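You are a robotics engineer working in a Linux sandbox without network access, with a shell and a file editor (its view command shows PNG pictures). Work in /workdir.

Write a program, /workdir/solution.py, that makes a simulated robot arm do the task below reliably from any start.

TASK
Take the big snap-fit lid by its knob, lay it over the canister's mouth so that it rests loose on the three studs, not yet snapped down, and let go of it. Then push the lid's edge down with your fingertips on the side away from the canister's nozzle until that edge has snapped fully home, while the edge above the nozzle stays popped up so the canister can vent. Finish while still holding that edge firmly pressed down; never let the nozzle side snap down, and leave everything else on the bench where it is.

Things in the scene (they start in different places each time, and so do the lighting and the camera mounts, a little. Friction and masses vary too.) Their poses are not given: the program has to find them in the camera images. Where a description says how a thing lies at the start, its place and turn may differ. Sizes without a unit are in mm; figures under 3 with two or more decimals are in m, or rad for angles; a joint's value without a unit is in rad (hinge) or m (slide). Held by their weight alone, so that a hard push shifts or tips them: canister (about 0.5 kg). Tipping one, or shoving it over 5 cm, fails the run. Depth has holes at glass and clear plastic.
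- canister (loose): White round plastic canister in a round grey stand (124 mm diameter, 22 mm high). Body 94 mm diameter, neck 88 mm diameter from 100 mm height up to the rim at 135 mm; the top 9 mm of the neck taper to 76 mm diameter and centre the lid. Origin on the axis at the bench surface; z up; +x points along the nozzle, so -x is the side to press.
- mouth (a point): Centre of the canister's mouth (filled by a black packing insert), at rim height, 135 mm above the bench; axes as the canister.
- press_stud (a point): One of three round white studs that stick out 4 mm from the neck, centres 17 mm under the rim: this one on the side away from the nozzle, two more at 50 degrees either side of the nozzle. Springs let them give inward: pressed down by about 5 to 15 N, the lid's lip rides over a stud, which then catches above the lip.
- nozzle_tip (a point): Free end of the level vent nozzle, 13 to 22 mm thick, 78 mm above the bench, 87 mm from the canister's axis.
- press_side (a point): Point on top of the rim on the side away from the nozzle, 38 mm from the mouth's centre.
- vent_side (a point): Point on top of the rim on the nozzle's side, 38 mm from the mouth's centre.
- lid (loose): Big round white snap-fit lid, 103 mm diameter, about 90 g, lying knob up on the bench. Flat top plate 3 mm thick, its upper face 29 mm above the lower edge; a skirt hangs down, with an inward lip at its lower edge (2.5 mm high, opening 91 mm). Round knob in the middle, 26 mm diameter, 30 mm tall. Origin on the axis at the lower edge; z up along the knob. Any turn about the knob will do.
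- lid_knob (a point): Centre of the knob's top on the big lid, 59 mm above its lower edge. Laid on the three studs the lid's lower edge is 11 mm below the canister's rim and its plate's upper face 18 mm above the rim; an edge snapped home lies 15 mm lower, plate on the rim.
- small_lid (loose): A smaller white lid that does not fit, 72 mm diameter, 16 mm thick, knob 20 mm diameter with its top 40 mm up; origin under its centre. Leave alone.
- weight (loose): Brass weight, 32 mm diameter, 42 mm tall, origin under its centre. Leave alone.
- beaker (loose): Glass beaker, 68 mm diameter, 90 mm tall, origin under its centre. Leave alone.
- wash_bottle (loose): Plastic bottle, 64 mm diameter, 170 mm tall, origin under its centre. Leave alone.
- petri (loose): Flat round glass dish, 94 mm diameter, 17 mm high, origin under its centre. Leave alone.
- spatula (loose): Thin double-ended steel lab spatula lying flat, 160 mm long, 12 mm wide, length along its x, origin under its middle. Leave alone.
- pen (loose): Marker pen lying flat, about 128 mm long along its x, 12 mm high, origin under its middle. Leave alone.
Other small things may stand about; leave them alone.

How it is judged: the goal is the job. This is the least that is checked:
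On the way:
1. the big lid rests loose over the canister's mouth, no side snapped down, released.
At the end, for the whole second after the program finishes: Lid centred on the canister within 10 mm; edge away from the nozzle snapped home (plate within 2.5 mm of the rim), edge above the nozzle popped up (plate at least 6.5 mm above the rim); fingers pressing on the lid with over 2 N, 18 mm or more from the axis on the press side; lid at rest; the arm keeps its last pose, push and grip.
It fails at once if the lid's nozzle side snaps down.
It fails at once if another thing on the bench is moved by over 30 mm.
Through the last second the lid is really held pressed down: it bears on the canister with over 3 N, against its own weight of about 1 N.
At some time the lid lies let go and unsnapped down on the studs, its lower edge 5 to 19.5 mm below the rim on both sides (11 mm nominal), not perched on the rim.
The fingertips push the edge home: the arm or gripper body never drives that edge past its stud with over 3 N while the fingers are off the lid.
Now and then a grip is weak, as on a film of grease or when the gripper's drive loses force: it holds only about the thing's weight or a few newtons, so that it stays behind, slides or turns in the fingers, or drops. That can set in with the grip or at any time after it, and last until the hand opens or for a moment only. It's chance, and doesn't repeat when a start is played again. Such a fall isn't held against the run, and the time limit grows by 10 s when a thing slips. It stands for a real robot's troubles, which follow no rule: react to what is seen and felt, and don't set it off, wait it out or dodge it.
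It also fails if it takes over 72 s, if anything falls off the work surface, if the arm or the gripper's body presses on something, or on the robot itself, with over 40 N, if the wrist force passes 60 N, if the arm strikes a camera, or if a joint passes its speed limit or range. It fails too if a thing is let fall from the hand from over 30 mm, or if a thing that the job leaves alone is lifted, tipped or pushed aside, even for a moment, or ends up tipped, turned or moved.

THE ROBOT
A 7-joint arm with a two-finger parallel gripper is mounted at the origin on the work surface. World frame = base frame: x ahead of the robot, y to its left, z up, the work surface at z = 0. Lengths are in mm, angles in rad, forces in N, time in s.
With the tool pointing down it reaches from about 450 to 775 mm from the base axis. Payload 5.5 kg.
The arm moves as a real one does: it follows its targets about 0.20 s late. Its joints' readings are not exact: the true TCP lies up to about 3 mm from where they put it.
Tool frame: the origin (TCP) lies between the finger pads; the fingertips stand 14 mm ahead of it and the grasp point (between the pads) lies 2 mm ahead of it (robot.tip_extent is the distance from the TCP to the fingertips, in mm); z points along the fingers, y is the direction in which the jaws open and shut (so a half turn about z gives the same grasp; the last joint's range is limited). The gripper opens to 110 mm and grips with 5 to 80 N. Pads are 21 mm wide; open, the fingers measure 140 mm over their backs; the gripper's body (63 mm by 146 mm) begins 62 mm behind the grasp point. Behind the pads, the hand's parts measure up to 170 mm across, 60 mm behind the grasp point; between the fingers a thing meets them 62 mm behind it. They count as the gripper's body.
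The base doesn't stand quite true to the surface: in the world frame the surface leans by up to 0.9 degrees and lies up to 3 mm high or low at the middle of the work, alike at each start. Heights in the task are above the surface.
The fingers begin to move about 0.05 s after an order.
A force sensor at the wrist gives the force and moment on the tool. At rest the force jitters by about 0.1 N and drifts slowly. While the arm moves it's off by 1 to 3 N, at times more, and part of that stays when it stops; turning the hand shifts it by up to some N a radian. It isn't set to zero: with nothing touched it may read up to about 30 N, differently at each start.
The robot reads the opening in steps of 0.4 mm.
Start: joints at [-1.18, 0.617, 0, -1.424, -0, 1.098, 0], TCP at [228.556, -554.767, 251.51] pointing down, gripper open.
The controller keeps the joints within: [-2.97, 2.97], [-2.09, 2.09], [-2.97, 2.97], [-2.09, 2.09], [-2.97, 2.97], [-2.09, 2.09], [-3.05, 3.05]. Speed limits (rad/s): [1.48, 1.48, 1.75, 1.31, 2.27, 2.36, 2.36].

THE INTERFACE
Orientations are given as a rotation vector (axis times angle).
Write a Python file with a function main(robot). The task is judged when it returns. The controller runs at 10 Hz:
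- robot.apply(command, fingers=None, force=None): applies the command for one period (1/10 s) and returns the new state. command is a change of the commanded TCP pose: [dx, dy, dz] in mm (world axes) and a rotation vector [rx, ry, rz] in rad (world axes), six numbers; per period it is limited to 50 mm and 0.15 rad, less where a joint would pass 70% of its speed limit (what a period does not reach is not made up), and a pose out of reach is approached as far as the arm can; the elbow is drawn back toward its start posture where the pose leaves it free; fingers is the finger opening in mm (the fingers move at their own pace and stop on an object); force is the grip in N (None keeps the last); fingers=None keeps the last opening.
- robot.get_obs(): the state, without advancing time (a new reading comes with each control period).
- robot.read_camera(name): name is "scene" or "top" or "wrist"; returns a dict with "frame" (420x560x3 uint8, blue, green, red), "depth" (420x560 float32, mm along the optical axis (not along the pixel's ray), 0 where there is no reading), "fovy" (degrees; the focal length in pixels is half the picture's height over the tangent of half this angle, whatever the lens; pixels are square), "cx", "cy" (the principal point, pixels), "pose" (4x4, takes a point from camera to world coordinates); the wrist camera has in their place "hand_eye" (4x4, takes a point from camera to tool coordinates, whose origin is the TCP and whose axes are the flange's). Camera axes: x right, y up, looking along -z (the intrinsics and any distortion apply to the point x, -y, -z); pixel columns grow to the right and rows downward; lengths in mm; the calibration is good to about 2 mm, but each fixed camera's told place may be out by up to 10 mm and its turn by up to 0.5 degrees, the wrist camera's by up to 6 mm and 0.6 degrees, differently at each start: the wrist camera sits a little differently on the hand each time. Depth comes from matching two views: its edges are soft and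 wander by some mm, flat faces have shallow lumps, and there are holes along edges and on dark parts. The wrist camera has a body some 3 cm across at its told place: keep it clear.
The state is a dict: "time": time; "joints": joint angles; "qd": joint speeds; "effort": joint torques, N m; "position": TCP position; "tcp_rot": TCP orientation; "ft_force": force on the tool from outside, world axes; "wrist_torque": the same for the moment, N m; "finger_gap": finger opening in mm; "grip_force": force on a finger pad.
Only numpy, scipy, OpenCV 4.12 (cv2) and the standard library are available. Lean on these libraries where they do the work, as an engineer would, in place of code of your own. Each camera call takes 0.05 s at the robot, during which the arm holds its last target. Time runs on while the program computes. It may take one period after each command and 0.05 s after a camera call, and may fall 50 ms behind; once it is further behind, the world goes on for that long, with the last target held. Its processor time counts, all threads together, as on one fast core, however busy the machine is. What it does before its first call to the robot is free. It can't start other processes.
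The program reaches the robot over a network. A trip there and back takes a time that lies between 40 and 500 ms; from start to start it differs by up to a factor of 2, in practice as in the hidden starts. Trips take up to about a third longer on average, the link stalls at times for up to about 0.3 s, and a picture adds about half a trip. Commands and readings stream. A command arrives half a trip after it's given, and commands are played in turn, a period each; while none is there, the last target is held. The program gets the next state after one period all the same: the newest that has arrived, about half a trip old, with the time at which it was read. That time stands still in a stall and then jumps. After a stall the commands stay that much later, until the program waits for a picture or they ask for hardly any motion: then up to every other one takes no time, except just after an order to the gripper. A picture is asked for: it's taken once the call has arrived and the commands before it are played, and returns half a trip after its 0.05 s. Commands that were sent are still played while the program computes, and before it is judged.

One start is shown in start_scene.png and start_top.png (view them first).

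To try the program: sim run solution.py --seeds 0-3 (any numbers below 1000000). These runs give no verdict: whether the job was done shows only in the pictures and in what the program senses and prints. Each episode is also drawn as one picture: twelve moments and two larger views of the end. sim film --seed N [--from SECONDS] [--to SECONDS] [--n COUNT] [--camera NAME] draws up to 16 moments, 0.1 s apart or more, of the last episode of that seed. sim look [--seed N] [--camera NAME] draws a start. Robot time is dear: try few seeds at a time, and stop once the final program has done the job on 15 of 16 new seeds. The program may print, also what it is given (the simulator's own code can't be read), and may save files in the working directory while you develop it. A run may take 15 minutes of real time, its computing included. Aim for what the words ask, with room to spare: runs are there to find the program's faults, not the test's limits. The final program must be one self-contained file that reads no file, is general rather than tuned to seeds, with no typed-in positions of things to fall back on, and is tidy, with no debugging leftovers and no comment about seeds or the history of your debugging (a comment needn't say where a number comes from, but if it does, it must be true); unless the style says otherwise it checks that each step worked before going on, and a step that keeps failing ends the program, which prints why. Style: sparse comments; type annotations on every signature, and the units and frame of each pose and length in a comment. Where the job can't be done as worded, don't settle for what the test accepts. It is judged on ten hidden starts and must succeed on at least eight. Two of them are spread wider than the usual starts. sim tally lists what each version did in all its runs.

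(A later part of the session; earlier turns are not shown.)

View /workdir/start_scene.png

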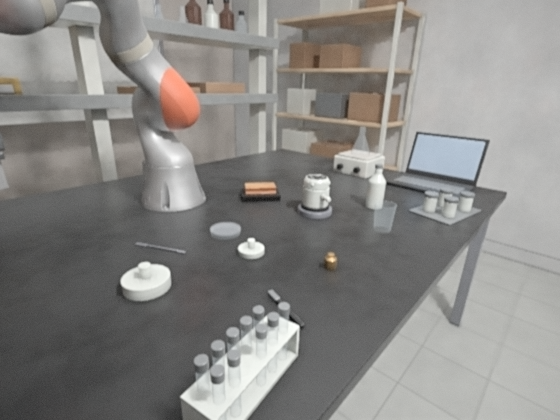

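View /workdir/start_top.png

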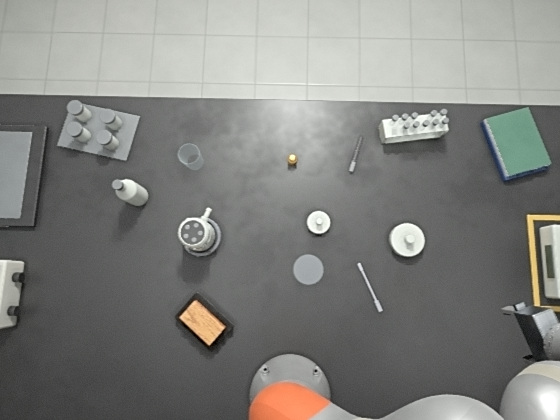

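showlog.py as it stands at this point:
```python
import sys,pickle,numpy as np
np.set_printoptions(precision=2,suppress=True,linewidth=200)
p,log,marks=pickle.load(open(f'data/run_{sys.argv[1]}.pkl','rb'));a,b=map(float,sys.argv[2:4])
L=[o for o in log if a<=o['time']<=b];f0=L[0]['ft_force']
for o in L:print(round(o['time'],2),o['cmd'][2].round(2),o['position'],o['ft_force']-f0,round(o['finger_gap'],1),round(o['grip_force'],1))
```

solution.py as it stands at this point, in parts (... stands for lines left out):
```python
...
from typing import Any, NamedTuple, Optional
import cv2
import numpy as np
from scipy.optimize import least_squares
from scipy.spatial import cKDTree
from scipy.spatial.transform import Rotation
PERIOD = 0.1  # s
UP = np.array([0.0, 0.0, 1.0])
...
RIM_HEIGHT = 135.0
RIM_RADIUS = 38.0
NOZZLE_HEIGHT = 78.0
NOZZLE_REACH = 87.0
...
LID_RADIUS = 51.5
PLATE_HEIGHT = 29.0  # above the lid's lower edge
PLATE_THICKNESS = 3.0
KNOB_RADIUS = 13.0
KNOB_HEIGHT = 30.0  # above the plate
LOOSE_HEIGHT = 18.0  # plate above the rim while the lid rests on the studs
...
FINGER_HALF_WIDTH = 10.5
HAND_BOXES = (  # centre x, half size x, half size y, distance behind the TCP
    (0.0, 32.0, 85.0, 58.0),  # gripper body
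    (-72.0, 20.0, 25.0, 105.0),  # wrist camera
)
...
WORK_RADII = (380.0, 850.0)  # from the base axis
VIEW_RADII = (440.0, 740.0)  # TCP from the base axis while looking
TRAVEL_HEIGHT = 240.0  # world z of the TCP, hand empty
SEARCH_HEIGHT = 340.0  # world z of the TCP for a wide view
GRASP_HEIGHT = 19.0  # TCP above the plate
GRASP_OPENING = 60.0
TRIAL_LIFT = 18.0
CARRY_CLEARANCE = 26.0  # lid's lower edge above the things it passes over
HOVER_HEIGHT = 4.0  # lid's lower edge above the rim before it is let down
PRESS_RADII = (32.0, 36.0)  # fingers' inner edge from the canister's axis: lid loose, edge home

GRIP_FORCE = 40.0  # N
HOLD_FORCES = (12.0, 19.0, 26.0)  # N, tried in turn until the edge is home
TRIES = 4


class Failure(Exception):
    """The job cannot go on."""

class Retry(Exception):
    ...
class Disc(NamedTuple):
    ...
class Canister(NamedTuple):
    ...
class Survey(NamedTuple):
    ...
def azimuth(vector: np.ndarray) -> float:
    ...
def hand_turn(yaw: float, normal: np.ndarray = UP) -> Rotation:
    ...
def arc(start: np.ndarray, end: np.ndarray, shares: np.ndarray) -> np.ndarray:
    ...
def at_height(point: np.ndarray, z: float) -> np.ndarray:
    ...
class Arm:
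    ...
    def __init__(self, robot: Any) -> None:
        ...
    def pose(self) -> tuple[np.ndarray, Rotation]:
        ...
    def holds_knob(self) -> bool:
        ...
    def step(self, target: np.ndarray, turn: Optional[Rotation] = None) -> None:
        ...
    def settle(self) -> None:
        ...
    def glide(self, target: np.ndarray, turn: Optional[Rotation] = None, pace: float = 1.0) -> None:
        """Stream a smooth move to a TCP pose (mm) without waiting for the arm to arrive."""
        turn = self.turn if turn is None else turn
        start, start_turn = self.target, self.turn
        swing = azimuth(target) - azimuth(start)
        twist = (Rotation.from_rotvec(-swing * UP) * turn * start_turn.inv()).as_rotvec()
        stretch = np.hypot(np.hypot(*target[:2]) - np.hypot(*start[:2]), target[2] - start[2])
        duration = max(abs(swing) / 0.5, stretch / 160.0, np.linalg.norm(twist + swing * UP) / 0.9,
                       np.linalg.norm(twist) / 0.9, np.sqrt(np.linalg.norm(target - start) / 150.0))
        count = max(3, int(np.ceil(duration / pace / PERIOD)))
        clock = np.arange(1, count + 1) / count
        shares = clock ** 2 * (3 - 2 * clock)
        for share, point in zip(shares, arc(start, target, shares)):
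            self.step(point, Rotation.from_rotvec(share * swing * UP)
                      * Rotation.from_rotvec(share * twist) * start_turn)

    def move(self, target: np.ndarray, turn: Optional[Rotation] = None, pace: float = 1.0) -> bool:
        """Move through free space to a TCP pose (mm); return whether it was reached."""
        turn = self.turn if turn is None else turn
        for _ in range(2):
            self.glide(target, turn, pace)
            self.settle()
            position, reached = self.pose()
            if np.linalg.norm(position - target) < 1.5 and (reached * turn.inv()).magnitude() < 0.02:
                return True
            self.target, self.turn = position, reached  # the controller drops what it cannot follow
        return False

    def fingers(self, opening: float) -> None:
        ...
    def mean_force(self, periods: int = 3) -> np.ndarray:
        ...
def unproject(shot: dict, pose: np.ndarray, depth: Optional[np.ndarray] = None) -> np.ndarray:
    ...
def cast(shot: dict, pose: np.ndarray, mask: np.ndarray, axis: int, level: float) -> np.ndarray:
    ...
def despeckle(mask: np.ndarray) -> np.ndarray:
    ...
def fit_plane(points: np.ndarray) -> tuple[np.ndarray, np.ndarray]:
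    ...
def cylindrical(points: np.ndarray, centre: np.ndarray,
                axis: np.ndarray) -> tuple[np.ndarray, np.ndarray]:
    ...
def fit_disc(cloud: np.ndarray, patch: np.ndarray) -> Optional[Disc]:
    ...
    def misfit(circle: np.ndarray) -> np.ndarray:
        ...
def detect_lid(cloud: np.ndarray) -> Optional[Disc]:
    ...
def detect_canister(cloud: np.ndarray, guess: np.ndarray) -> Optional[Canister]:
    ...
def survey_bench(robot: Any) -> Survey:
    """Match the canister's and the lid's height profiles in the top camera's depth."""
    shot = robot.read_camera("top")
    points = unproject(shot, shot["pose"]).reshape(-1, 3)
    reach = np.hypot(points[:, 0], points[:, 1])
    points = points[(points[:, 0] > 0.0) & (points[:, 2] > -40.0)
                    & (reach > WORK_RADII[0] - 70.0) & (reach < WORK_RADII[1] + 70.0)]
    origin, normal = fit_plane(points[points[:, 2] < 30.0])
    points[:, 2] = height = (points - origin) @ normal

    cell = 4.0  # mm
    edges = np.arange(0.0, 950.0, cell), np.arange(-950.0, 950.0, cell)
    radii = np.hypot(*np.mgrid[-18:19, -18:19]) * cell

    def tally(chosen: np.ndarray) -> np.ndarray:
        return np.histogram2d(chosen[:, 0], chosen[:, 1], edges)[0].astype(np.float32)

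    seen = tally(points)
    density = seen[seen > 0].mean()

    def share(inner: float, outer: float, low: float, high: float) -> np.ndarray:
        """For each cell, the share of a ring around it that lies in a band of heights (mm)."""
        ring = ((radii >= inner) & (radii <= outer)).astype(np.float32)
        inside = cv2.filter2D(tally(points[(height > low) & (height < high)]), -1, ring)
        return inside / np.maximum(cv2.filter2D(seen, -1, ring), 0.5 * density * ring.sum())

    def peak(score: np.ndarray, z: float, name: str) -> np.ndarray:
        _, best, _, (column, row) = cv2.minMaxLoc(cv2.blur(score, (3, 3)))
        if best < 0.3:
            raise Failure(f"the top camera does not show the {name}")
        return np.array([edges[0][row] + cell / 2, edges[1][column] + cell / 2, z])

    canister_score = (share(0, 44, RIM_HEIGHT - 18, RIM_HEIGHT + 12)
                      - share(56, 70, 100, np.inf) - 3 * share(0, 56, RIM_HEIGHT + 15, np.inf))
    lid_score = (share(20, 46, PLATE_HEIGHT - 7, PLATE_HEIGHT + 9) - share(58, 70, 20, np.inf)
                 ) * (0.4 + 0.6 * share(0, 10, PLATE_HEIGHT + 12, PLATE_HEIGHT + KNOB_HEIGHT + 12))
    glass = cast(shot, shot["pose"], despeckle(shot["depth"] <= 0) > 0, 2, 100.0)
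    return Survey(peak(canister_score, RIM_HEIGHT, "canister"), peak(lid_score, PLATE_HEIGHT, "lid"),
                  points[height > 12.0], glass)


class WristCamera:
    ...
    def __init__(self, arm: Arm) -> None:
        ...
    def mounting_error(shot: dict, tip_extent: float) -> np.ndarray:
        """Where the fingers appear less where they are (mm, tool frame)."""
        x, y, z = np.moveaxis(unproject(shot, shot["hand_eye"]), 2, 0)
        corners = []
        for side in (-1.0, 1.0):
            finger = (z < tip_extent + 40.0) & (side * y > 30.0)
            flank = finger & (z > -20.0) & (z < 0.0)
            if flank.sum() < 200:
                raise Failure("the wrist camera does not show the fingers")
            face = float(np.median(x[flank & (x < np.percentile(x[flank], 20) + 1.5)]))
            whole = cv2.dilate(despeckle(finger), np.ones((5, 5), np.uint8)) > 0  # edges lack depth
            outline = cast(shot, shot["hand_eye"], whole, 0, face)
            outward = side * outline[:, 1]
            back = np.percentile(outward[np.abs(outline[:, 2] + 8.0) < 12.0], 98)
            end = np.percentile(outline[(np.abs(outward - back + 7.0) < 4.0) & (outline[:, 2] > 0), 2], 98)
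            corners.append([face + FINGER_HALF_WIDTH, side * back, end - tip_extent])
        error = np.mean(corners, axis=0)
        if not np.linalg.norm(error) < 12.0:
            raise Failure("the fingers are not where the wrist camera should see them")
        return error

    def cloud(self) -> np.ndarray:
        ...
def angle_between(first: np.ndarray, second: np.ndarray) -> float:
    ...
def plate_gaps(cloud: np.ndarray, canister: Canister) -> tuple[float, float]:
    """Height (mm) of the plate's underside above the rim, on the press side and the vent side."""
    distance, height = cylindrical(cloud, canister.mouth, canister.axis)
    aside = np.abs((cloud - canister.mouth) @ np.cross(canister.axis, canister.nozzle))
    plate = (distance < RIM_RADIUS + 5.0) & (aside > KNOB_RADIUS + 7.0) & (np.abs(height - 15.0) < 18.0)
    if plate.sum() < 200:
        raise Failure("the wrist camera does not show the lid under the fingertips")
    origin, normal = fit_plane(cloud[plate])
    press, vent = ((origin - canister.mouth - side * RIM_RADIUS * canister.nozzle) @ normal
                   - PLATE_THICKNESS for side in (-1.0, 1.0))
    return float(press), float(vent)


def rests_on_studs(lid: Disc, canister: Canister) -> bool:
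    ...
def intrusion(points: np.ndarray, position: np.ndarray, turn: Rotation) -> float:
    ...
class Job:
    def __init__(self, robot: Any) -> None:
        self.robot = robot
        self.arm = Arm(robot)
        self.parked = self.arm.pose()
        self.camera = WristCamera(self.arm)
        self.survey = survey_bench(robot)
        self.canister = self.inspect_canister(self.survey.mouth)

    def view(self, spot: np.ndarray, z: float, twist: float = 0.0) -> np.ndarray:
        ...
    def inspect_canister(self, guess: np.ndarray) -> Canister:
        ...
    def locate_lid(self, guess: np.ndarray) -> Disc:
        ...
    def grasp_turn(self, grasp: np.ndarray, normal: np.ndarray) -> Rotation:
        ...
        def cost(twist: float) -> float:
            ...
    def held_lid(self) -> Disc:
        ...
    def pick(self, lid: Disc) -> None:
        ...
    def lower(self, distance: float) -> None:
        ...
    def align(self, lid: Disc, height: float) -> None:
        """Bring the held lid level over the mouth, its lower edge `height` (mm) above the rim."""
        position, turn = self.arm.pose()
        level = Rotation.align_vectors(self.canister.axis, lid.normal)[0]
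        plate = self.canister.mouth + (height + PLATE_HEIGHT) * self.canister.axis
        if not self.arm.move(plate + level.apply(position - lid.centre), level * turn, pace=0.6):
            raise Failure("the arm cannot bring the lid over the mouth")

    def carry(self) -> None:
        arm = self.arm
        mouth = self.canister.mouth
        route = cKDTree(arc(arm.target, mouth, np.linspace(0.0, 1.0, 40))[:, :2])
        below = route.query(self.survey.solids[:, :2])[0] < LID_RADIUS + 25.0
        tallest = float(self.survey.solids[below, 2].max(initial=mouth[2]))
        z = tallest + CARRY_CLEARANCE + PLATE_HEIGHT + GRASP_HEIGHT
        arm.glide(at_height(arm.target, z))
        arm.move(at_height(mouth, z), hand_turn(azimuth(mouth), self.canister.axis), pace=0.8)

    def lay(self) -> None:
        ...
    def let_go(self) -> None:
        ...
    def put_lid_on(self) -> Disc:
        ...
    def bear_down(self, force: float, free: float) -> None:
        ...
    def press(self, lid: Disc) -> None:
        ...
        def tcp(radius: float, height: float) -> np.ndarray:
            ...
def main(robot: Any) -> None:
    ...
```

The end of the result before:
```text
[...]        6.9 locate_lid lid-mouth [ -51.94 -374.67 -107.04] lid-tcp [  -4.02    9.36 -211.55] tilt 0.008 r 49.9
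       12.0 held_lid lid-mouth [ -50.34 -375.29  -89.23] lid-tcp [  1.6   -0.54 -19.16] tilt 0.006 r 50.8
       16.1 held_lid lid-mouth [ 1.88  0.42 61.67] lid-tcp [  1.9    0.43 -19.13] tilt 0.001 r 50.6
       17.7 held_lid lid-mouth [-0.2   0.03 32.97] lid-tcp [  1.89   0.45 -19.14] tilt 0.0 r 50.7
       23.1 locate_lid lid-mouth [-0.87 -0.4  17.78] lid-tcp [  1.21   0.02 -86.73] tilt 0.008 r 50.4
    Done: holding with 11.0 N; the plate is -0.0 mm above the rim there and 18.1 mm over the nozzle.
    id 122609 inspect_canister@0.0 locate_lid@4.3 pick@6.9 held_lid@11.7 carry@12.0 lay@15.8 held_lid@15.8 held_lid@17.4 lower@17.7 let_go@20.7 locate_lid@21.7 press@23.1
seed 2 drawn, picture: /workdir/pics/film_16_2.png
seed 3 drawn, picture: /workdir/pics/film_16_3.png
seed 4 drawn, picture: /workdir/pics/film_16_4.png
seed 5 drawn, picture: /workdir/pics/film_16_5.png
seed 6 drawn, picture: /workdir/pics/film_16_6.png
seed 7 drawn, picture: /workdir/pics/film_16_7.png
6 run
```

```bash
cd /workdir; sed -i 's/^TRIES = 4/TRIES = 6/' solution.py; cat > hook.py <<'E'

_G={'n':None,'mouth':None}
_c=Job.carry
def _carry(self):
    _G['mouth']=self.canister.mouth;return _c(self)
Job.carry=_carry
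def HOOK(s,c,k):
    if _G['n'] is None and _G['mouth'] is not None and s.o['grip_force']>5 and np.hypot(*(s.cmd-_G['mouth'])[:2])<DIST:
        _G['n']=0;print('   INJECT',s.o['time']);return c,dict(fingers=40,force=40)
    if _G['n'] is not None:
        _G['n']+=1
        if _G['n']==2:return c,dict(fingers=0,force=40)
    return c,k
E
i=20; for d in 4 12 25 55 130; do (cat solution.py tail.py hook.py; echo "DIST=$d") > dev.py; sim run dev.py --seeds $i | grep -v held_lid\ lid; i=$((i+1)); done
```

```text
seed 20: ran (43.5 s, 0.05 s of it while the program computed)
  peaks (forces smoothed over 0.04 s; joint_speed as a share of its limit): {'wrist_N': 14.41, 'joint_speed': 0.41}
  printed:
       4.2 Canister(mouth=array([552.79,  68.41, 135.12]), axis=array([-0., -0.,  1.]), nozzle=array([0.99, 0.16, 0.01]))
       6.8 locate_lid lid-mouth [ -46.63 -298.44 -106.46] lid-tcp [   0.16   13.99 -211.34] tilt 0.004 r 49.4
       INJECT 14.9667
    Looking again: the lid slipped out of the fingers.
       17.9 locate_lid lid-mouth [  7.75 -13.74  12.07] lid-tcp [  7.68 -13.13 -92.82] tilt 0.383 r 50.0
       31.9 locate_lid lid-mouth [-1.37 -0.44 17.34] lid-tcp [ -0.72  -0.07 -87.51] tilt 0.018 r 49.9
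    Done: holding with 14.1 N; the plate is -1.5 mm above the rim there and 16.3 mm over the nozzle.
    id 483833 inspect_canister@0.0 locate_lid@4.2 pick@6.8 held_lid@11.9 carry@12.2 let_go@15.6 locate_lid@16.7 pick@17.9 held_lid@22.3 carry@22.6 lay@24.3 held_lid@24.3 held_lid@26.1 lower@26.4 let_go@29.5 locate_lid@30.5 press@31.9
seed 20 drawn, picture: /workdir/pics/film_17_20.png
1 run
seed 21: ran (38.93 s, 0.06 s of it while the program computed)
  peaks (forces smoothed over 0.04 s; joint_speed as a share of its limit): {'wrist_N': 2.26, 'joint_speed': 0.44}
  printed:
       4.8 Canister(mouth=array([533.32, 261.17, 134.85]), axis=array([-0.01,  0.  ,  1.  ]), nozzle=array([-0.82, -0.57, -0.01]))
       7.8 locate_lid lid-mouth [ -62.24 -488.93 -107.77] lid-tcp [  -6.92   -7.76 -212.92] tilt 0.009 r 49.6
    Looking again: the grip on the knob is weak.
       20.2 locate_lid lid-mouth [ -63.31 -490.16 -107.74] lid-tcp [  -0.95   -1.27 -212.88] tilt 0.009 r 49.6
       INJECT 28.525
    Looking again: the lid slipped out of the fingers.
    Stopped: the top camera does not show the lid.
    id 291767 inspect_canister@0.0 locate_lid@4.8 pick@7.8 held_lid@13.1 lower@13.5 let_go@17.2 locate_lid@18.2 pick@20.2 held_lid@25.1 carry@25.4 let_go@29.1 locate_lid@30.2
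seed 21 drawn, picture: /workdir/pics/film_18_21.png
1 run
seed 22: ran (57.51 s, 0.12 s of it while the program computed)
  peaks (forces smoothed over 0.04 s; joint_speed as a share of its limit): {'wrist_N': 14.43, 'joint_speed': 0.47}
  printed:
       4.6 Canister(mouth=array([566.69, 181.97, 135.38]), axis=array([-0.01, -0.  ,  1.  ]), nozzle=array([0.57, 0.82, 0.01]))
       7.8 locate_lid lid-mouth [ -23.52 -405.63 -106.9 ] lid-tcp [   5.18    8.34 -211.52] tilt 0.005 r 49.6
       INJECT 16.5333
    Looking again: the lid slipped out of the fingers.
       29.5 locate_lid lid-mouth [ 140.76 -263.93  -95.64] lid-tcp [   1.45    6.04 -200.26] tilt 0.193 r 49.3
       46.3 locate_lid lid-mouth [-0.76 -0.33 17.51] lid-tcp [ -0.05  -0.29 -87.11] tilt 0.012 r 50.0
    Done: holding with 13.8 N; the plate is -0.6 mm above the rim there and 17.3 mm over the nozzle.
    id 182217 inspect_canister@0.0 locate_lid@4.6 pick@7.8 held_lid@13.4 carry@13.8 let_go@17.3 locate_lid@18.4 pick@29.5 held_lid@34.5 carry@34.9 lay@38.3 held_lid@38.3 held_lid@40.0 lower@40.4 let_go@43.5 locate_lid@44.5 press@46.3
seed 22 drawn, picture: /workdir/pics/film_19_22.png
1 run
seed 23: ran (27.75 s, 0.12 s of it while the program computed)
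  peaks (forces smoothed over 0.04 s; joint_speed as a share of its limit): {'wrist_N': 2.25, 'joint_speed': 0.44}
  printed:
       4.7 Canister(mouth=array([601.7 , 257.21, 135.86]), axis=array([-0.01,  0.  ,  1.  ]), nozzle=array([-0.73, -0.68, -0.  ]))
       7.9 locate_lid lid-mouth [ -79.85 -543.71 -108.12] lid-tcp [  -0.14   13.51 -212.26] tilt 0.009 r 49.6
       INJECT 16.8667
    Looking again: the lid slipped out of the fingers.
    Stopped: the top camera does not show the lid.
    id 584634 inspect_canister@0.0 locate_lid@4.7 pick@7.9 held_lid@13.4 carry@13.7 let_go@17.4 locate_lid@18.7
seed 23 drawn, picture: /workdir/pics/film_20_23.png
1 run
seed 24: ran (48.83 s)
  peaks (forces smoothed over 0.04 s; joint_speed as a share of its limit): {'wrist_N': 15.45, 'joint_speed': 0.41}
  printed:
       5.0 Canister(mouth=array([441.27, 255.34, 135.03]), axis=array([-0.01, -0.01,  1.  ]), nozzle=array([1.  , 0.07, 0.01]))
       8.3 locate_lid lid-mouth [  26.97 -491.15 -106.84] lid-tcp [   6.24   -7.81 -211.81] tilt 0.002 r 49.4
       INJECT 16.8667
    Looking again: the lid slipped out of the fingers.
       20.5 locate_lid lid-mouth [  60.16 -104.57 -105.24] lid-tcp [  27.18  -41.75 -210.22] tilt 0.001 r 49.7
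       37.3 locate_lid lid-mouth [-0.45 -0.15 17.57] lid-tcp [  0.14   0.3  -87.4 ] tilt 0.009 r 50.1
    Done: holding with 14.9 N; the plate is -0.6 mm above the rim there and 17.8 mm over the nozzle.
    id 70573 inspect_canister@0.0 locate_lid@5.0 pick@8.3 held_lid@13.7 carry@14.2 let_go@17.5 locate_lid@18.7 pick@20.5 held_lid@25.9 carry@26.3 lay@29.5 held_lid@29.5 held_lid@31.3 lower@31.7 let_go@34.8 locate_lid@35.8 press@37.3
seed 24 drawn, picture: /workdir/pics/film_21_24.png
1 run
```

View /workdir/pics/film_18_21.png

View /workdir/pics/film_20_23.png

```bash
cd /workdir; python3 showlog.py 291767 11.2 17.6 | awk 'NR%2'; echo; python3 showlog.py 17556 10.8 15 | awk 'NR%2'; echo;  python3 showlog.py 217828 10.3 12.6| awk 'NR%2'
```

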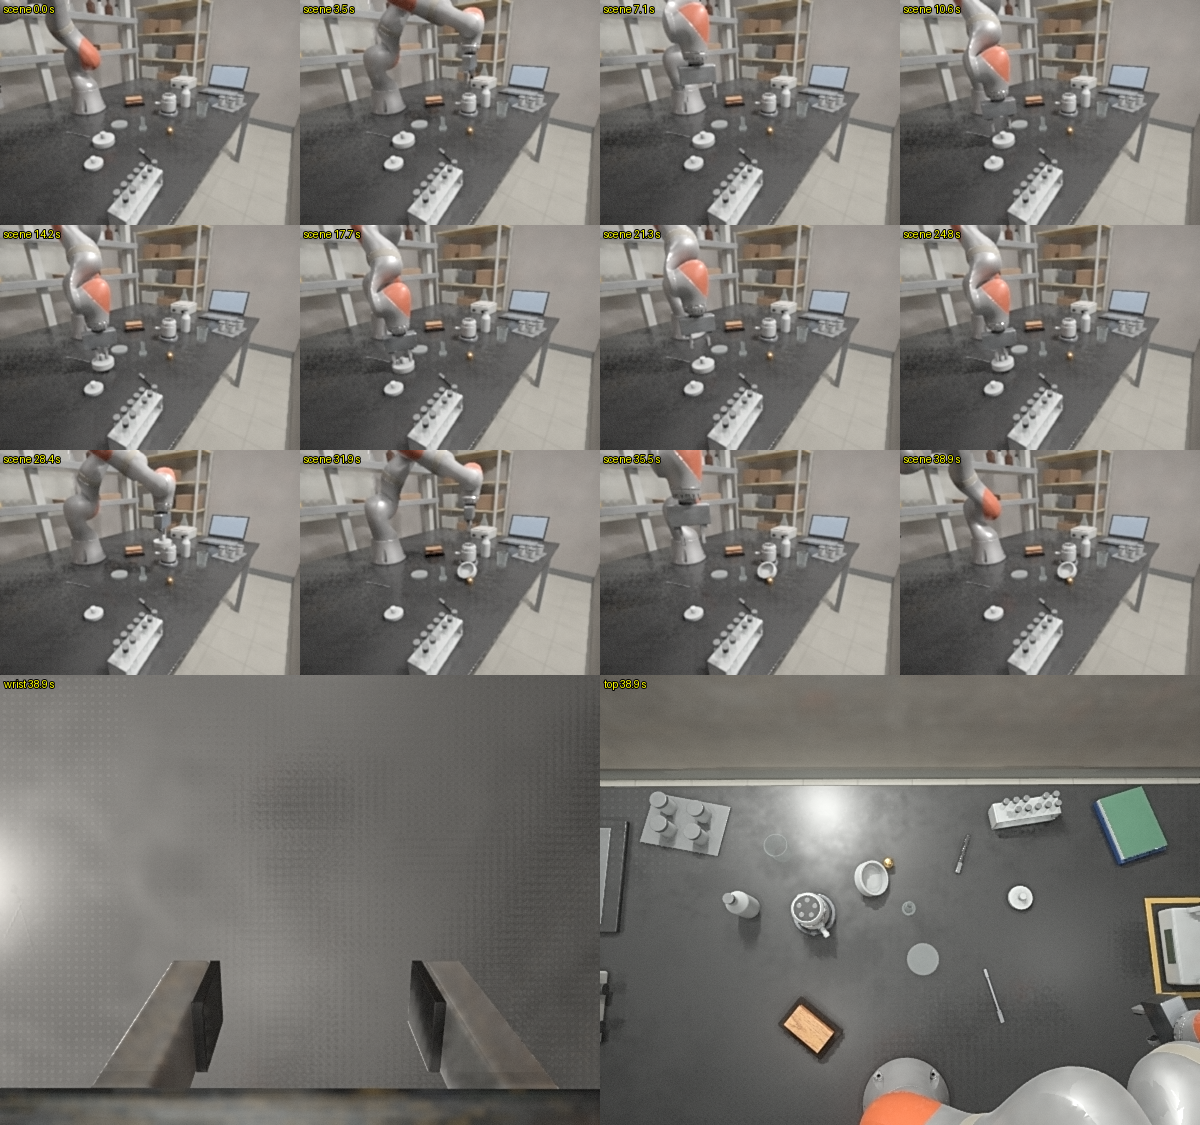

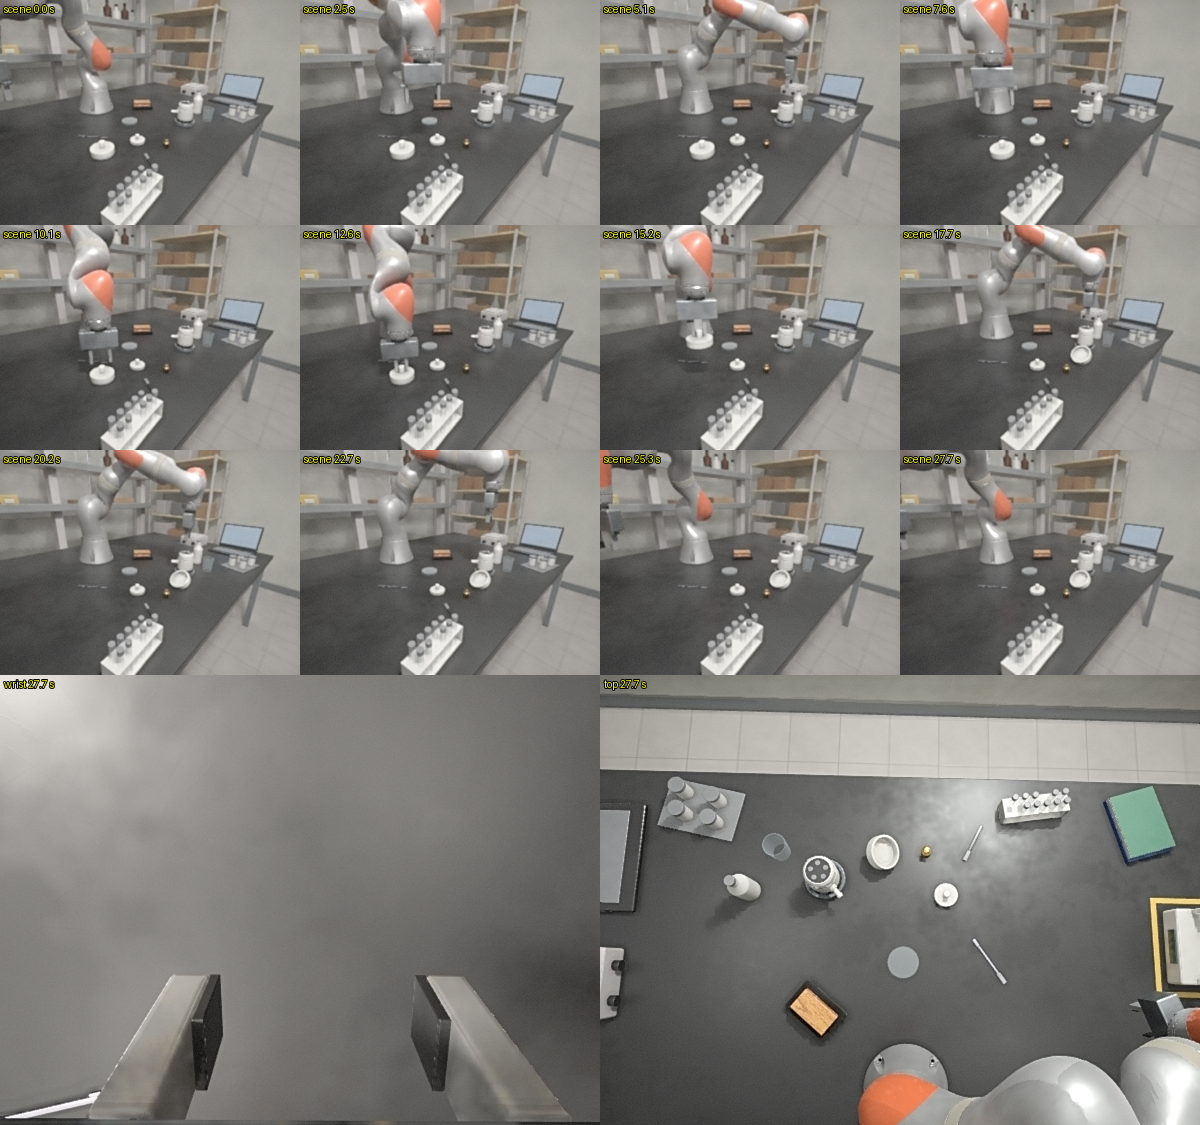

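```text
11.24 46.08 [ 470.94 -227.67   52.38] [0. 0. 0.] 59.9 0.0
11.44 46.08 [ 470.94 -227.67   47.17] [ 0.06 -0.08  0.18] 59.9 0.0
11.62 46.08 [ 470.97 -227.68   46.27] [-0.01 -0.11  0.51] 59.9 0.0
11.82 46.08 [ 470.98 -227.68   46.11] [ 0.12 -0.04  0.64] 59.9 0.0
12.03 46.08 [ 471.   -227.69   46.1 ] [-0.2   0.05  2.07] 25.6 40.0
12.22 52.41 [ 471.01 -227.68   46.1 ] [0.21 0.1  1.32] 25.6 16.2
12.43 62.2 [ 470.93 -227.66   47.31] [ 0.29 -0.14 -0.91] 25.6 11.8
12.62 64.08 [ 470.96 -227.67   54.15] [-0.82 -0.39 -0.55] 25.6 11.8
12.83 64.08 [ 471.01 -227.7    61.63] [ 0.06 -0.03 -0.01] 25.6 11.8
13.03 64.08 [ 470.98 -227.69   63.64] [-0.1  -0.08 -0.47] 25.6 11.8
13.53 64.08 [ 470.95 -227.69   64.05] [-0.22 -0.24 -0.53] 25.6 11.8
13.72 64.08 [ 470.96 -227.68   64.05] [-0.01 -0.17 -0.53] 25.6 11.8
13.93 62.88 [ 470.97 -227.66   64.05] [ 0.08 -0.15 -0.44] 25.6 11.8
14.16 61.68 [ 470.96 -227.68   63.54] [ 0.44 -0.25 -0.15] 25.6 11.8
14.35 60.49 [ 470.96 -227.68   62.51] [-0.01 -0.18 -0.47] 25.6 11.8
14.53 59.29 [ 470.96 -227.68   61.49] [ 0.16  0.05 -0.48] 25.6 11.8
14.76 58.09 [ 470.95 -227.67   60.09] [-0.12 -0.29 -0.63] 25.6 11.8
14.94 56.9 [ 470.96 -227.68   59.  ] [-0.18  0.04 -0.27] 25.6 11.8
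15.13 55.7 [ 470.95 -227.68   57.85] [-0.2  -0.06 -0.29] 25.6 11.8
15.35 54.5 [ 470.95 -227.68   56.55] [ 0.03  0.05 -0.53] 25.6 11.8
15.55 53.31 [ 470.96 -227.68   55.36] [ 0.22 -0.03 -0.38] 25.6 11.8
15.74 52.11 [ 470.96 -227.68   54.21] [ 0.38 -0.15 -0.07] 25.6 11.8
15.95 50.91 [ 470.95 -227.68   52.97] [ 0.08 -0.09 -0.39] 25.6 11.8
16.16 49.72 [ 470.95 -227.68   51.72] [ 0.24 -0.06 -0.25] 25.6 11.8
16.33 48.52 [ 470.95 -227.68   50.67] [ 0.32 -0.14 -0.56] 25.6 11.8
16.52 47.32 [ 470.95 -227.67   49.52] [-0.02 -0.08 -0.35] 25.6 11.8
16.73 46.13 [ 470.96 -227.68   48.28] [-0.21 -0.19 -0.07] 25.6 11.8
16.96 46.13 [ 470.96 -227.68   46.94] [-0.15 -0.07 -0.39] 25.6 11.8
17.16 46.13 [ 470.97 -227.7    46.27] [-0.12 -0.34  1.28] 25.6 11.8
17.34 46.13 [ 470.99 -227.72   46.18] [-0.35 -0.4   1.65] 25.6 11.8
17.55 46.13 [ 470.98 -227.69   46.13] [-0.09  0.03  0.52] 58.8 0.0

10.89 47.09 [ 575.92 -292.92   57.39] [0. 0. 0.] 59.9 0.0
11.07 47.09 [ 575.9  -292.91   49.69] [ 0.31  0.14 -0.4 ] 59.9 0.0
11.3 47.09 [ 575.94 -292.93   47.41] [ 0.07  0.25 -0.1 ] 59.9 0.0
11.48 47.09 [ 575.96 -292.94   47.15] [ 0.11  0.13 -0.04] 59.9 0.0
11.68 47.09 [ 575.98 -292.95   47.13] [-0.2  -0.01  0.87] 25.2 40.0
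11.9 53.43 [ 575.98 -292.95   47.14] [-0.06  0.01  0.7 ] 25.2 40.0
12.1 63.22 [ 575.89 -292.89   49.24] [ 0.18  0.22 -2.02] 25.2 40.0
12.29 65.09 [ 575.93 -292.92   56.61] [ 0.3  -0.14 -1.37] 25.2 40.0
12.48 65.09 [ 575.98 -292.95   62.98] [ 0.27 -0.25 -1.09] 25.2 40.0
12.69 65.09 [ 575.95 -292.93   64.76] [ 0.08 -0.12 -1.27] 25.2 40.0
13.12 69.27 [ 575.93 -292.93   65.05] [ 0.1   0.03 -1.53] 25.2 40.0
13.32 97.31 [ 575.88 -292.89   66.19] [ 0.35  0.33 -2.37] 25.2 40.0
13.54 139.67 [ 575.91 -292.9    83.75] [-0.16  0.52 -2.92] 25.2 40.0
13.72 182.03 [ 576.19 -293.05  115.07] [-0.4  -0.04 -2.44] 25.2 40.0
13.94 210.07 [ 576.41 -293.16  159.99] [ 0.33  0.63 -0.79] 25.2 40.0
14.13 214.25 [ 576.33 -293.13  193.14] [0.66 0.56 0.37] 25.2 40.0
14.34 214.25 [ 576.42 -291.9   210.36] [ 0.13 -0.43 -1.19] 25.2 40.0
14.53 214.25 [ 579.22 -280.66  213.56] [-0.79 -1.32 -2.12] 25.2 40.0
14.73 214.25 [ 585.81 -252.08  214.1 ] [ 0.31  1.14 -0.73] 25.2 40.0
14.94 214.25 [ 592.9  -210.7   214.18] [-0.72 -1.94 -1.55] 25.2 40.0

10.32 47.14 [521.36 -38.56  48.67] [0. 0. 0.] 59.9 0.0
10.48 47.14 [521.39 -38.56  47.45] [0.08 0.29 0.31] 59.9 0.0
10.72 47.14 [521.4  -38.56  47.17] [-0.03  0.07  0.58] 58.4 0.0
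10.91 47.14 [521.41 -38.56  47.15] [-0.13  0.2   0.77] 25.2 40.0
11.12 53.48 [521.4  -38.57  47.15] [ 0.15  0.2  -0.08] 25.9 8.5
11.31 63.27 [521.34 -38.56  49.33] [ 0.34  0.01 -0.94] 25.9 8.3
11.53 65.14 [521.4  -38.57  57.77] [ 0.45  0.24 -0.13] 25.6 8.3
11.72 65.14 [521.44 -38.57  63.58] [0.47 0.18 0.06] 25.6 8.3
11.92 65.14 [521.4  -38.57  64.87] [ 0.3   0.04 -0.34] 25.6 8.3
12.22 65.14 [521.38 -38.57  65.11] [ 0.11  0.09 -0.4 ] 25.6 8.3
12.55 64.85 [521.39 -38.57  65.12] [ 0.19  0.06 -0.41] 25.6 8.3
```

```bash
cd /workdir; python3 - <<'E'
s=open('solution.py').read()
def rep(a,b):
    global s
    assert s.count(a)==1,a
    s=s.replace(a,b)
rep('''    lid_score = (share(20, 46, PLATE_HEIGHT - 7, PLATE_HEIGHT + 9) - share(58, 70, 20, np.inf)
                 ) * (0.4 + 0.6 * share(0, 10, PLATE_HEIGHT + 12, PLATE_HEIGHT + KNOB_HEIGHT + 12))
''','''    plate_score = share(20, 46, PLATE_HEIGHT - 7, PLATE_HEIGHT + 9) - share(58, 70, 20, np.inf)
    knob_score = share(0, 10, PLATE_HEIGHT + 12, PLATE_HEIGHT + KNOB_HEIGHT + 12)
    mouth = peak(canister_score, RIM_HEIGHT, "open canister")
    lid = peak(plate_score * (0.4 + 0.6 * knob_score), PLATE_HEIGHT, "lid lying knob up")
''')
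rep('''    return Survey(peak(canister_score, RIM_HEIGHT, "canister"), peak(lid_score, PLATE_HEIGHT, "lid"),
                  points[height > 12.0], glass)''','''    return Survey(mouth, lid, points[height > 12.0], glass)''')
rep('''        duration = max(abs(swing) / 0.5, stretch / 160.0, np.linalg.norm(twist + swing * UP) / 0.9,
                       np.linalg.norm(twist) / 0.9, np.sqrt(np.linalg.norm(target - start) / 150.0))
''','''        spin = max(np.linalg.norm(twist), np.linalg.norm(twist + swing * UP))
        duration = max(abs(swing) / SWING_SPEED, stretch / STRETCH_SPEED, spin / SPIN_SPEED,
                       np.sqrt(6 * np.linalg.norm(target - start) / ACCELERATION))
''')
rep('''GRIP_FORCE = 40.0  # N
''','''# Limits on a move's mean speeds and its peak acceleration.
SWING_SPEED = 0.5  # rad/s about the base
STRETCH_SPEED = 160.0  # mm/s outward and upward
SPIN_SPEED = 0.9  # rad/s of the hand
ACCELERATION = 900.0  # mm/s^2

GRIP_FORCE = 40.0  # N
''')
rep('''    plate = (distance < RIM_RADIUS + 5.0) & (aside > KNOB_RADIUS + 7.0) & (np.abs(height - 15.0) < 18.0)
''','''    plate = ((distance < RIM_RADIUS + 5.0) & (aside > KNOB_RADIUS + 7.0)
             & (height > -3.0) & (height < LOOSE_HEIGHT + 15.0))
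''')
rep('''            if np.linalg.norm(position - target) < 1.5 and (reached * turn.inv()).magnitude() < 0.02:
''','''            if np.linalg.norm(position - target) < 1.5 and reached.approx_equal(turn, atol=0.02):
''')
rep('''            end = np.percentile(outline[(np.abs(outward - back + 7.0) < 4.0) & (outline[:, 2] > 0), 2], 98)
''','''            tip = (np.abs(outward - back + 7.0) < 4.0) & (outline[:, 2] > 0.0)
            end = np.percentile(outline[tip, 2], 98)
''')
rep('''    def carry(self) -> None:
''','''    def carry(self) -> None:
        """Take the lid over everything on the way to a point above the mouth."""
''')
rep('self.parked = self.arm.pose()','self.parked = self.arm.pose()  # out of the top camera\'s way')
open('solution.py','w').write(s)
E
cat > off2.py <<'E'
import solution as S, pickle, glob, numpy as np, cv2
np.set_printoptions(precision=2,suppress=True,linewidth=200)
mm=cv2.minMaxLoc
def spy(a):
    r=mm(a);b=a.copy();cv2.circle(b,r[3],20,-1,-1);print(round(r[1],2),'next',round(mm(b)[1],2),end=' | ');return r
cv2.minMaxLoc=spy
class F:
    def __init__(s,d):s.d=d
    def read_camera(s,n):return s.d
for f in sorted(glob.glob('data/run*')):
    p,_,_=pickle.load(open(f,'rb'));s=S.survey_bench(F(p[1]));print(S.WristCamera.mounting_error(p[0],14),'holes on canister',(p[2]['depth'][190:280,230:320]==0).mean().round(2))
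E
python3 off2.py; awk 'length>100{print FILENAME": "FNR}' solution.py; sed -n '385,$p' solution.py
```

```text
0.95 next 0.07 | 0.93 next 0.04 | [-0.37  2.52 -1.5 ] holes on canister 0.0
0.94 next 0.09 | 0.93 next 0.06 | [ 3.93  0.14 -0.16] holes on canister 0.0
0.94 next 0.06 | 0.94 next 0.06 | [1.64 0.23 1.41] holes on canister 0.01
0.94 next 0.01 | 0.9 next 0.04 | [-0.68  0.53 -3.33] holes on canister 0.01
0.94 next 0.04 | 0.89 next 0.09 | [-0.19 -0.93 -4.51] holes on canister 0.01
0.95 next 0.07 | 0.91 next 0.05 | [ 2.92 -1.11 -1.52] holes on canister 0.0
0.92 next 0.04 | 0.92 next 0.04 | [-2.33  0.74 -2.02] holes on canister 0.0
0.94 next 0.0 | 0.9 next 0.09 | [-1.01  0.58 -3.3 ] holes on canister 0.01
0.95 next 0.05 | 0.89 next 0.04 | [-1.61  0.77  4.58] holes on canister 0.02
0.96 next 0.06 | 0.92 next 0.06 | [ 0.91  0.2  -5.1 ] holes on canister 0.0
0.94 next 0.0 | 0.91 next 0.04 | [ 1.94  4.68 -1.02] holes on canister 0.01
0.95 next 0.01 | 0.88 next 0.03 | [-5.    5.4   2.32] holes on canister 0.03
0.94 next 0.04 | 0.89 next 0.04 | [-4.39 -0.54  2.51] holes on canister 0.01
            corners.append([face + FINGER_HALF_WIDTH, side * back, end - tip_extent])
        error = np.mean(corners, axis=0)
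        if not np.linalg.norm(error) < 12.0:
            raise Failure("the fingers are not where the wrist camera should see them")
        return error

    def cloud(self) -> np.ndarray:
        """HxWx3 world points (mm), placed by the arm's newest pose."""
        shot = self.arm.robot.read_camera("wrist")
        self.arm.step(self.arm.target)
        position, turn = self.arm.pose()
        tool = np.eye(4)
        tool[:3, :3], tool[:3, 3] = turn.as_matrix(), position
        return unproject(shot, tool @ self.hand_eye, cv2.medianBlur(shot["depth"], 3))


# ---------------------------------------------------------------- the job

def angle_between(first: np.ndarray, second: np.ndarray) -> float:
    return float(np.arccos(np.clip(first @ second, -1.0, 1.0)))


def plate_gaps(cloud: np.ndarray, canister: Canister) -> tuple[float, float]:
    """Height (mm) of the plate's underside above the rim, on the press side and the vent side."""
    distance, height = cylindrical(cloud, canister.mouth, canister.axis)
    aside = np.abs((cloud - canister.mouth) @ np.cross(canister.axis, canister.nozzle))
    plate = ((distance < RIM_RADIUS + 5.0) & (aside > KNOB_RADIUS + 7.0)
             & (height > -3.0) & (height < LOOSE_HEIGHT + 15.0))
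    if plate.sum() < 200:
        raise Failure("the wrist camera does not show the lid under the fingertips")
    origin, normal = fit_plane(cloud[plate])
    press, vent = ((origin - canister.mouth - side * RIM_RADIUS * canister.nozzle) @ normal
                   - PLATE_THICKNESS for side in (-1.0, 1.0))
    return float(press), float(vent)


def rests_on_studs(lid: Disc, canister: Canister) -> bool:
    distance, height = cylindrical(lid.centre, canister.mouth, canister.axis)
    return bool(distance < 10.0 and abs(height - LOOSE_HEIGHT) < 3.5
                and angle_between(lid.normal, canister.axis) < 0.07)


def intrusion(points: np.ndarray, position: np.ndarray, turn: Rotation) -> float:
    """How far (mm) the points reach into a 20 mm margin around the hand at a TCP pose."""
    x, y, z = ((points - position) @ turn.as_matrix()).T  # tool frame
    clearance = min(np.max([np.abs(x - middle) - half_x, np.abs(y) - half_y, z + behind], axis=0)
                    .min(initial=np.inf) for middle, half_x, half_y, behind in HAND_BOXES)
    return max(0.0, 20.0 - clearance)


class Job:
    def __init__(self, robot: Any) -> None:
        self.robot = robot
        self.arm = Arm(robot)
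        self.parked = self.arm.pose()  # out of the top camera's way
        self.camera = WristCamera(self.arm)
        self.survey = survey_bench(robot)
        self.canister = self.inspect_canister(self.survey.mouth)

    def view(self, spot: np.ndarray, z: float, twist: float = 0.0) -> np.ndarray:
        """A wrist cloud taken with the empty hand over `spot`, at world height `z` (mm)."""
        arm = self.arm
        if arm.target[2] < TRAVEL_HEIGHT - 20.0:
            arm.glide(at_height(arm.target, TRAVEL_HEIGHT))
        radius = np.hypot(*spot[:2])
        arm.move(at_height(spot * np.clip(radius, *VIEW_RADII) / radius, z),
                 hand_turn(azimuth(spot) + twist))
        return self.camera.cloud()

    def inspect_canister(self, guess: np.ndarray) -> Canister:
        for twist in (0.0, 1.0, -1.0):
            canister = detect_canister(self.view(guess, TRAVEL_HEIGHT + 20.0, twist), guess)
            if canister is not None:
                return canister
        raise Failure("the wrist camera does not show the canister's mouth and nozzle")

    def locate_lid(self, guess: np.ndarray) -> Disc:
        """Look for the lid at `guess` (mm), then around it, then over the whole bench."""
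        lid = detect_lid(self.view(guess, TRAVEL_HEIGHT))
        if lid is None:
            lid = detect_lid(self.view(guess, SEARCH_HEIGHT))
        if lid is None:
            self.arm.move(*self.parked)
            self.survey = survey_bench(self.robot)
            lid = detect_lid(self.view(self.survey.lid, TRAVEL_HEIGHT))
        if lid is None:
            raise Failure("the lid is nowhere to be seen lying knob up")
        if np.linalg.norm(self.arm.target - at_height(lid.centre, TRAVEL_HEIGHT)) > 50.0:
            lid = detect_lid(self.view(lid.centre, TRAVEL_HEIGHT)) or lid
        return lid

    def grasp_turn(self, grasp: np.ndarray, normal: np.ndarray) -> Rotation:
        """The least twisted hand orientation at `grasp` (mm) that keeps clear of tall things."""
        solids, glass = (points[np.linalg.norm(points - grasp, axis=1) < 250.0]
                         for points in (self.survey.solids, self.survey.glass))

        def cost(twist: float) -> float:
            turn = hand_turn(azimuth(grasp) + twist, normal)
            return 10 * intrusion(solids, grasp, turn) + intrusion(glass, grasp, turn) + abs(twist)

        return hand_turn(azimuth(grasp) + min(np.linspace(-2.0, 2.0, 21), key=cost), normal)

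    def held_lid(self) -> Disc:
        for _ in range(3):
            cloud = self.camera.cloud()
            position, turn = self.arm.pose()
            nearby = cloud[np.linalg.norm(cloud - position, axis=2) < 70.0]
            if np.sum(turn.inv().apply(nearby - position)[:, 0] < -20.0) < 300:
                raise Retry("the lid is not in the hand")
            lid = detect_lid(cloud)
            if lid is not None:
                return lid
        raise Failure("the wrist camera cannot make out the lid in the hand")

    def pick(self, lid: Disc) -> None:
        """Grip the knob and check, a little way up, that the lid has come along."""
        arm = self.arm
        grasp = lid.centre + GRASP_HEIGHT * lid.normal
        arm.fingers(GRASP_OPENING)
        if not arm.move(grasp + 45.0 * lid.normal, self.grasp_turn(grasp, lid.normal)):
            raise Retry("the hand did not get above the knob")
        now = detect_lid(self.camera.cloud())
        if now is not None and np.linalg.norm(now.centre - lid.centre) > 5.0:
            raise Retry("the lid has moved")
        if not arm.move(grasp, pace=0.7):
            raise Retry("the hand did not reach the knob")
        arm.fingers(0.0)
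        if not arm.holds_knob():
            raise Retry("the fingers did not close firmly on the knob")
        arm.carrying = True
        arm.move(grasp + TRIAL_LIFT * UP, pace=0.7)
        rise = self.held_lid().centre[2] - lid.centre[2]
        if rise < TRIAL_LIFT - 4.0 or not arm.holds_knob():
            self.lower(rise)
            raise Retry("the grip on the knob is weak")

    def lower(self, distance: float) -> None:
        """Go down slowly by `distance` (mm), stopping sooner if the lid touches down."""
        arm = self.arm
        if distance <= 0.0:
            return
        free = arm.mean_force(2)[2]
        end = arm.target - distance * UP
        path = np.linspace(arm.target, end, int(distance / 0.6) + 2)[1:]
        for point in [*path, *[end] * 15]:
            arm.step(point)
            z = arm.state["position"][2]
            if arm.state["ft_force"][2] - free > 3.0:
                arm.step(at_height(end, z + 0.5))
                arm.settle()
                return
            if z - end[2] < 0.3:
                return

    def align(self, lid: Disc, height: float) -> None:
        """Bring the held lid level over the mouth, its lower edge `height` (mm) above the rim."""
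        position, turn = self.arm.pose()
        level = Rotation.align_vectors(self.canister.axis, lid.normal)[0]
        plate = self.canister.mouth + (height + PLATE_HEIGHT) * self.canister.axis
        if not self.arm.move(plate + level.apply(position - lid.centre), level * turn, pace=0.6):
            raise Failure("the arm cannot bring the lid over the mouth")

    def carry(self) -> None:
        """Take the lid over everything on the way to a point above the mouth."""
        arm = self.arm
        mouth = self.canister.mouth
        route = cKDTree(arc(arm.target, mouth, np.linspace(0.0, 1.0, 40))[:, :2])
        below = route.query(self.survey.solids[:, :2])[0] < LID_RADIUS + 25.0
        tallest = float(self.survey.solids[below, 2].max(initial=mouth[2]))
        z = tallest + CARRY_CLEARANCE + PLATE_HEIGHT + GRASP_HEIGHT
        arm.glide(at_height(arm.target, z))
        arm.move(at_height(mouth, z), hand_turn(azimuth(mouth), self.canister.axis), pace=0.8)

    def lay(self) -> None:
        """Centre the lid as it hangs in the hand, then let it down onto the studs."""
        lid = self.held_lid()
        for _ in range(TRIES):
            self.align(lid, HOVER_HEIGHT)
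            lid = self.held_lid()
            distance, height = cylindrical(lid.centre, self.canister.mouth, self.canister.axis)
            if distance < 2.0 and angle_between(lid.normal, self.canister.axis) < 0.05:
                self.lower(float(height) - LOOSE_HEIGHT)
                return
        raise Failure("the lid keeps shifting in the fingers")

    def let_go(self) -> None:
        """Open the hand and draw it back clear of the knob."""
        arm = self.arm
        arm.fingers(GRASP_OPENING)
        if arm.state["finger_gap"] < GRASP_OPENING - 15.0:
            raise Failure("the hand does not open")
        arm.glide(arm.target - 40.0 * arm.turn.apply(UP))

    def put_lid_on(self) -> Disc:
        """Handle the lid until it is seen lying loose on the studs; return its plate."""
        lid = self.locate_lid(self.survey.lid)
        for _ in range(TRIES):
            try:
                self.pick(lid)
                self.carry()
                self.lay()
            except Retry as trouble:
                print(f"Looking again: {trouble}.")
            spot = self.arm.pose()[0]
            self.let_go()
            lid = self.locate_lid(spot)
            if rests_on_studs(lid, self.canister):
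                return lid
        raise Failure(f"the lid does not rest on the studs after {TRIES} tries")

    def bear_down(self, force: float, free: float) -> None:
        """Creep until the tool pushes down steadily with `force` more than `free` (N)."""
        arm = self.arm
        steady = 0
        for _ in range(100):
            lack = force - (arm.state["ft_force"][2] - free)
            steady = steady + 1 if abs(lack) < 3.0 else 0
            if steady == 7:
                return
            arm.step(arm.target - (0.0 if steady else 0.01 * lack) * self.canister.axis)
        raise Failure("the fingertips find no firm support on the lid")

    def press(self, lid: Disc) -> None:
        """Push the edge away from the nozzle home with the shut fingertips and keep it there."""
        arm = self.arm
        axis, outward = self.canister.axis, -self.canister.nozzle
        mouth = lid.centre - ((lid.centre - self.canister.mouth) @ axis) * axis

        def tcp(radius: float, height: float) -> np.ndarray:
            """TCP (mm) for the fingertips' inner edge at `radius` and `height` above the rim."""
            return (mouth + (radius + FINGER_HALF_WIDTH) * outward
                    + (height + self.robot.tip_extent) * axis)

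        start = tcp(PRESS_RADII[0], LOOSE_HEIGHT + 4.0)
        end = tcp(PRESS_RADII[1], PLATE_THICKNESS + 2.0)  # the plate shifts outward as it tilts
        twist = (azimuth(outward) - azimuth(mouth) + np.pi / 2) % np.pi - np.pi / 2
        arm.fingers(0.0)
        arm.glide(start + 45.0 * axis, hand_turn(azimuth(mouth) + twist, axis))
        if arm.state["finger_gap"] > 5.0:
            raise Failure("the fingers do not shut")
        if not arm.move(start, pace=0.7):
            raise Failure("the fingertips cannot reach the lid's edge")
        free = arm.mean_force()[2]
        for point in np.linspace(start, end, 30):
            arm.step(point)
            if arm.state["ft_force"][2] - free > HOLD_FORCES[1]:
                arm.step(arm.pose()[0])
                break
        for force in HOLD_FORCES:
            self.bear_down(force, free)
            pressed, vent = plate_gaps(self.camera.cloud(), self.canister._replace(mouth=mouth))
            if vent < 6.5:
                raise Failure("the lid's nozzle side has gone down")
            if pressed < 1.5:
                print(f"Done: holding with {arm.state['ft_force'][2] - free:.1f} N; the plate is "
                      f"{pressed:.1f} mm above the rim there and {vent:.1f} mm over the nozzle.")
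                return
        raise Failure(f"the pressed edge stays {pressed:.1f} mm above the rim")


def main(robot: Any) -> None:
    cv2.setNumThreads(1)
    try:
        job = Job(robot)
        job.press(job.put_lid_on())
    except Failure as reason:
        print(f"Stopped: {reason}.")
```

```bash
cd /workdir; python3 - <<'E'
s=open('solution.py').read()
def rep(a,b):
    global s
    assert s.count(a)==1,a
    s=s.replace(a,b)
def span(a,b,new):
    global s
    i=s.index(a);j=s.index(b,i);s=s[:i]+new+s[j:]
rep('''    def pick(self, lid: Disc) -> None:
        """Grip the knob and check, a little way up, that the lid has come along."""
''','''    def grip(self, lid: Disc) -> None:
''')
span('        arm.move(grasp + TRIAL_LIFT * UP','    def lower(','''
    def carry_height(self) -> float:
        """World z (mm) of the TCP at which the lid clears everything on its way to the mouth."""
        mouth = self.canister.mouth
        route = cKDTree(arc(self.arm.target, mouth, np.linspace(0.0, 1.0, 40))[:, :2])
        below = route.query(self.survey.solids[:, :2])[0] < LID_RADIUS + 25.0
        tallest = float(self.survey.solids[below, 2].max(initial=mouth[2]))
        return tallest + CARRY_CLEARANCE + PLATE_HEIGHT + GRASP_HEIGHT

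    def lift(self, lid: Disc) -> None:
        """Raise the lid to carrying height; put it back if it slides or the grip fades."""
        arm = self.arm
        grasp = arm.target
        for lift in (TRIAL_LIFT, max(TRIAL_LIFT, self.carry_height() - grasp[2])):
            arm.move(grasp + lift * UP, pace=0.8)
            rise = self.held_lid().centre[2] - lid.centre[2]
            if rise > lift - 4.0 and arm.holds_knob():
                continue
            if rise > TRIAL_LIFT + 2.0:
                arm.move(arm.target - (rise - TRIAL_LIFT) * UP, pace=0.7)
                rise = self.held_lid().centre[2] - lid.centre[2]
            self.lower(rise)
            raise Retry("the grip on the knob is weak")

''')
span('    def carry(self)','        lid = self.held_lid()\n        for _ in range(TRIES)','''    def lay(self) -> None:
        """Carry the lid over, centre it as it hangs in the hand and let it down onto the studs."""
        mouth, axis = self.canister.mouth, self.canister.axis
        above = at_height(mouth, self.arm.target[2])
        self.arm.move(above, hand_turn(azimuth(mouth), axis), pace=0.8)
''')
rep('''            distance, height = cylindrical(lid.centre, self.canister.mouth, self.canister.axis)
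            if distance < 2.0 and angle_between(lid.normal, self.canister.axis) < 0.05:''','''            distance, height = cylindrical(lid.centre, mouth, axis)
            if distance < 2.0 and angle_between(lid.normal, axis) < 0.05:''')
rep('''                self.pick(lid)
                self.carry()
''','''                self.grip(lid)
                self.lift(lid)
''')
rep('''            if rests_on_studs(lid, self.canister):
''','''            if rests_on_studs(lid, self.canister):
                distance, height = cylindrical(lid.centre, self.canister.mouth, self.canister.axis)
                print(f"The lid lies loose, {distance:.1f} mm off the axis, its lower edge "
                      f"{PLATE_HEIGHT - height:.1f} mm below the rim.")
''')
open('solution.py','w').write(s)
E
sim run solution.py --seeds 100-103
```

```text
seed 100: ran (35.69 s, 0.05 s of it while the program computed)
  peaks (forces smoothed over 0.04 s; joint_speed as a share of its limit): {'wrist_N': 10.68, 'joint_speed': 0.42}
  printed:
    The lid lies loose, 0.3 mm off the axis, its lower edge 11.2 mm below the rim.
    Done: holding with 10.7 N; the plate is -0.4 mm above the rim there and 18.0 mm over the nozzle.
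seed 101: ran (35.03 s, 0.07 s of it while the program computed)
  peaks (forces smoothed over 0.04 s; joint_speed as a share of its limit): {'wrist_N': 12.8, 'joint_speed': 0.47}
  printed:
    The lid lies loose, 0.8 mm off the axis, its lower edge 11.4 mm below the rim.
    Done: holding with 12.5 N; the plate is -0.9 mm above the rim there and 17.1 mm over the nozzle.
seed 102: ran (37.96 s, 0.05 s of it while the program computed)
  peaks (forces smoothed over 0.04 s; joint_speed as a share of its limit): {'wrist_N': 11.34, 'joint_speed': 0.46}
  printed:
    The lid lies loose, 0.5 mm off the axis, its lower edge 11.3 mm below the rim.
    Done: holding with 11.4 N; the plate is -0.3 mm above the rim there and 17.6 mm over the nozzle.
seed 103: ran (36.47 s, 0.07 s of it while the program computed)
  peaks (forces smoothed over 0.04 s; joint_speed as a share of its limit): {'wrist_N': 11.33, 'joint_speed': 0.44}
  printed:
    The lid lies loose, 0.9 mm off the axis, its lower edge 11.7 mm below the rim.
    Done: holding with 11.4 N; the plate is -1.4 mm above the rim there and 17.3 mm over the nozzle.
seed 100 drawn, picture: /workdir/pics/film_25_100.png
seed 101 drawn, picture: /workdir/pics/film_25_101.png
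seed 102 drawn, picture: /workdir/pics/film_25_102.png
seed 103 drawn, picture: /workdir/pics/film_25_103.png
4 run
```

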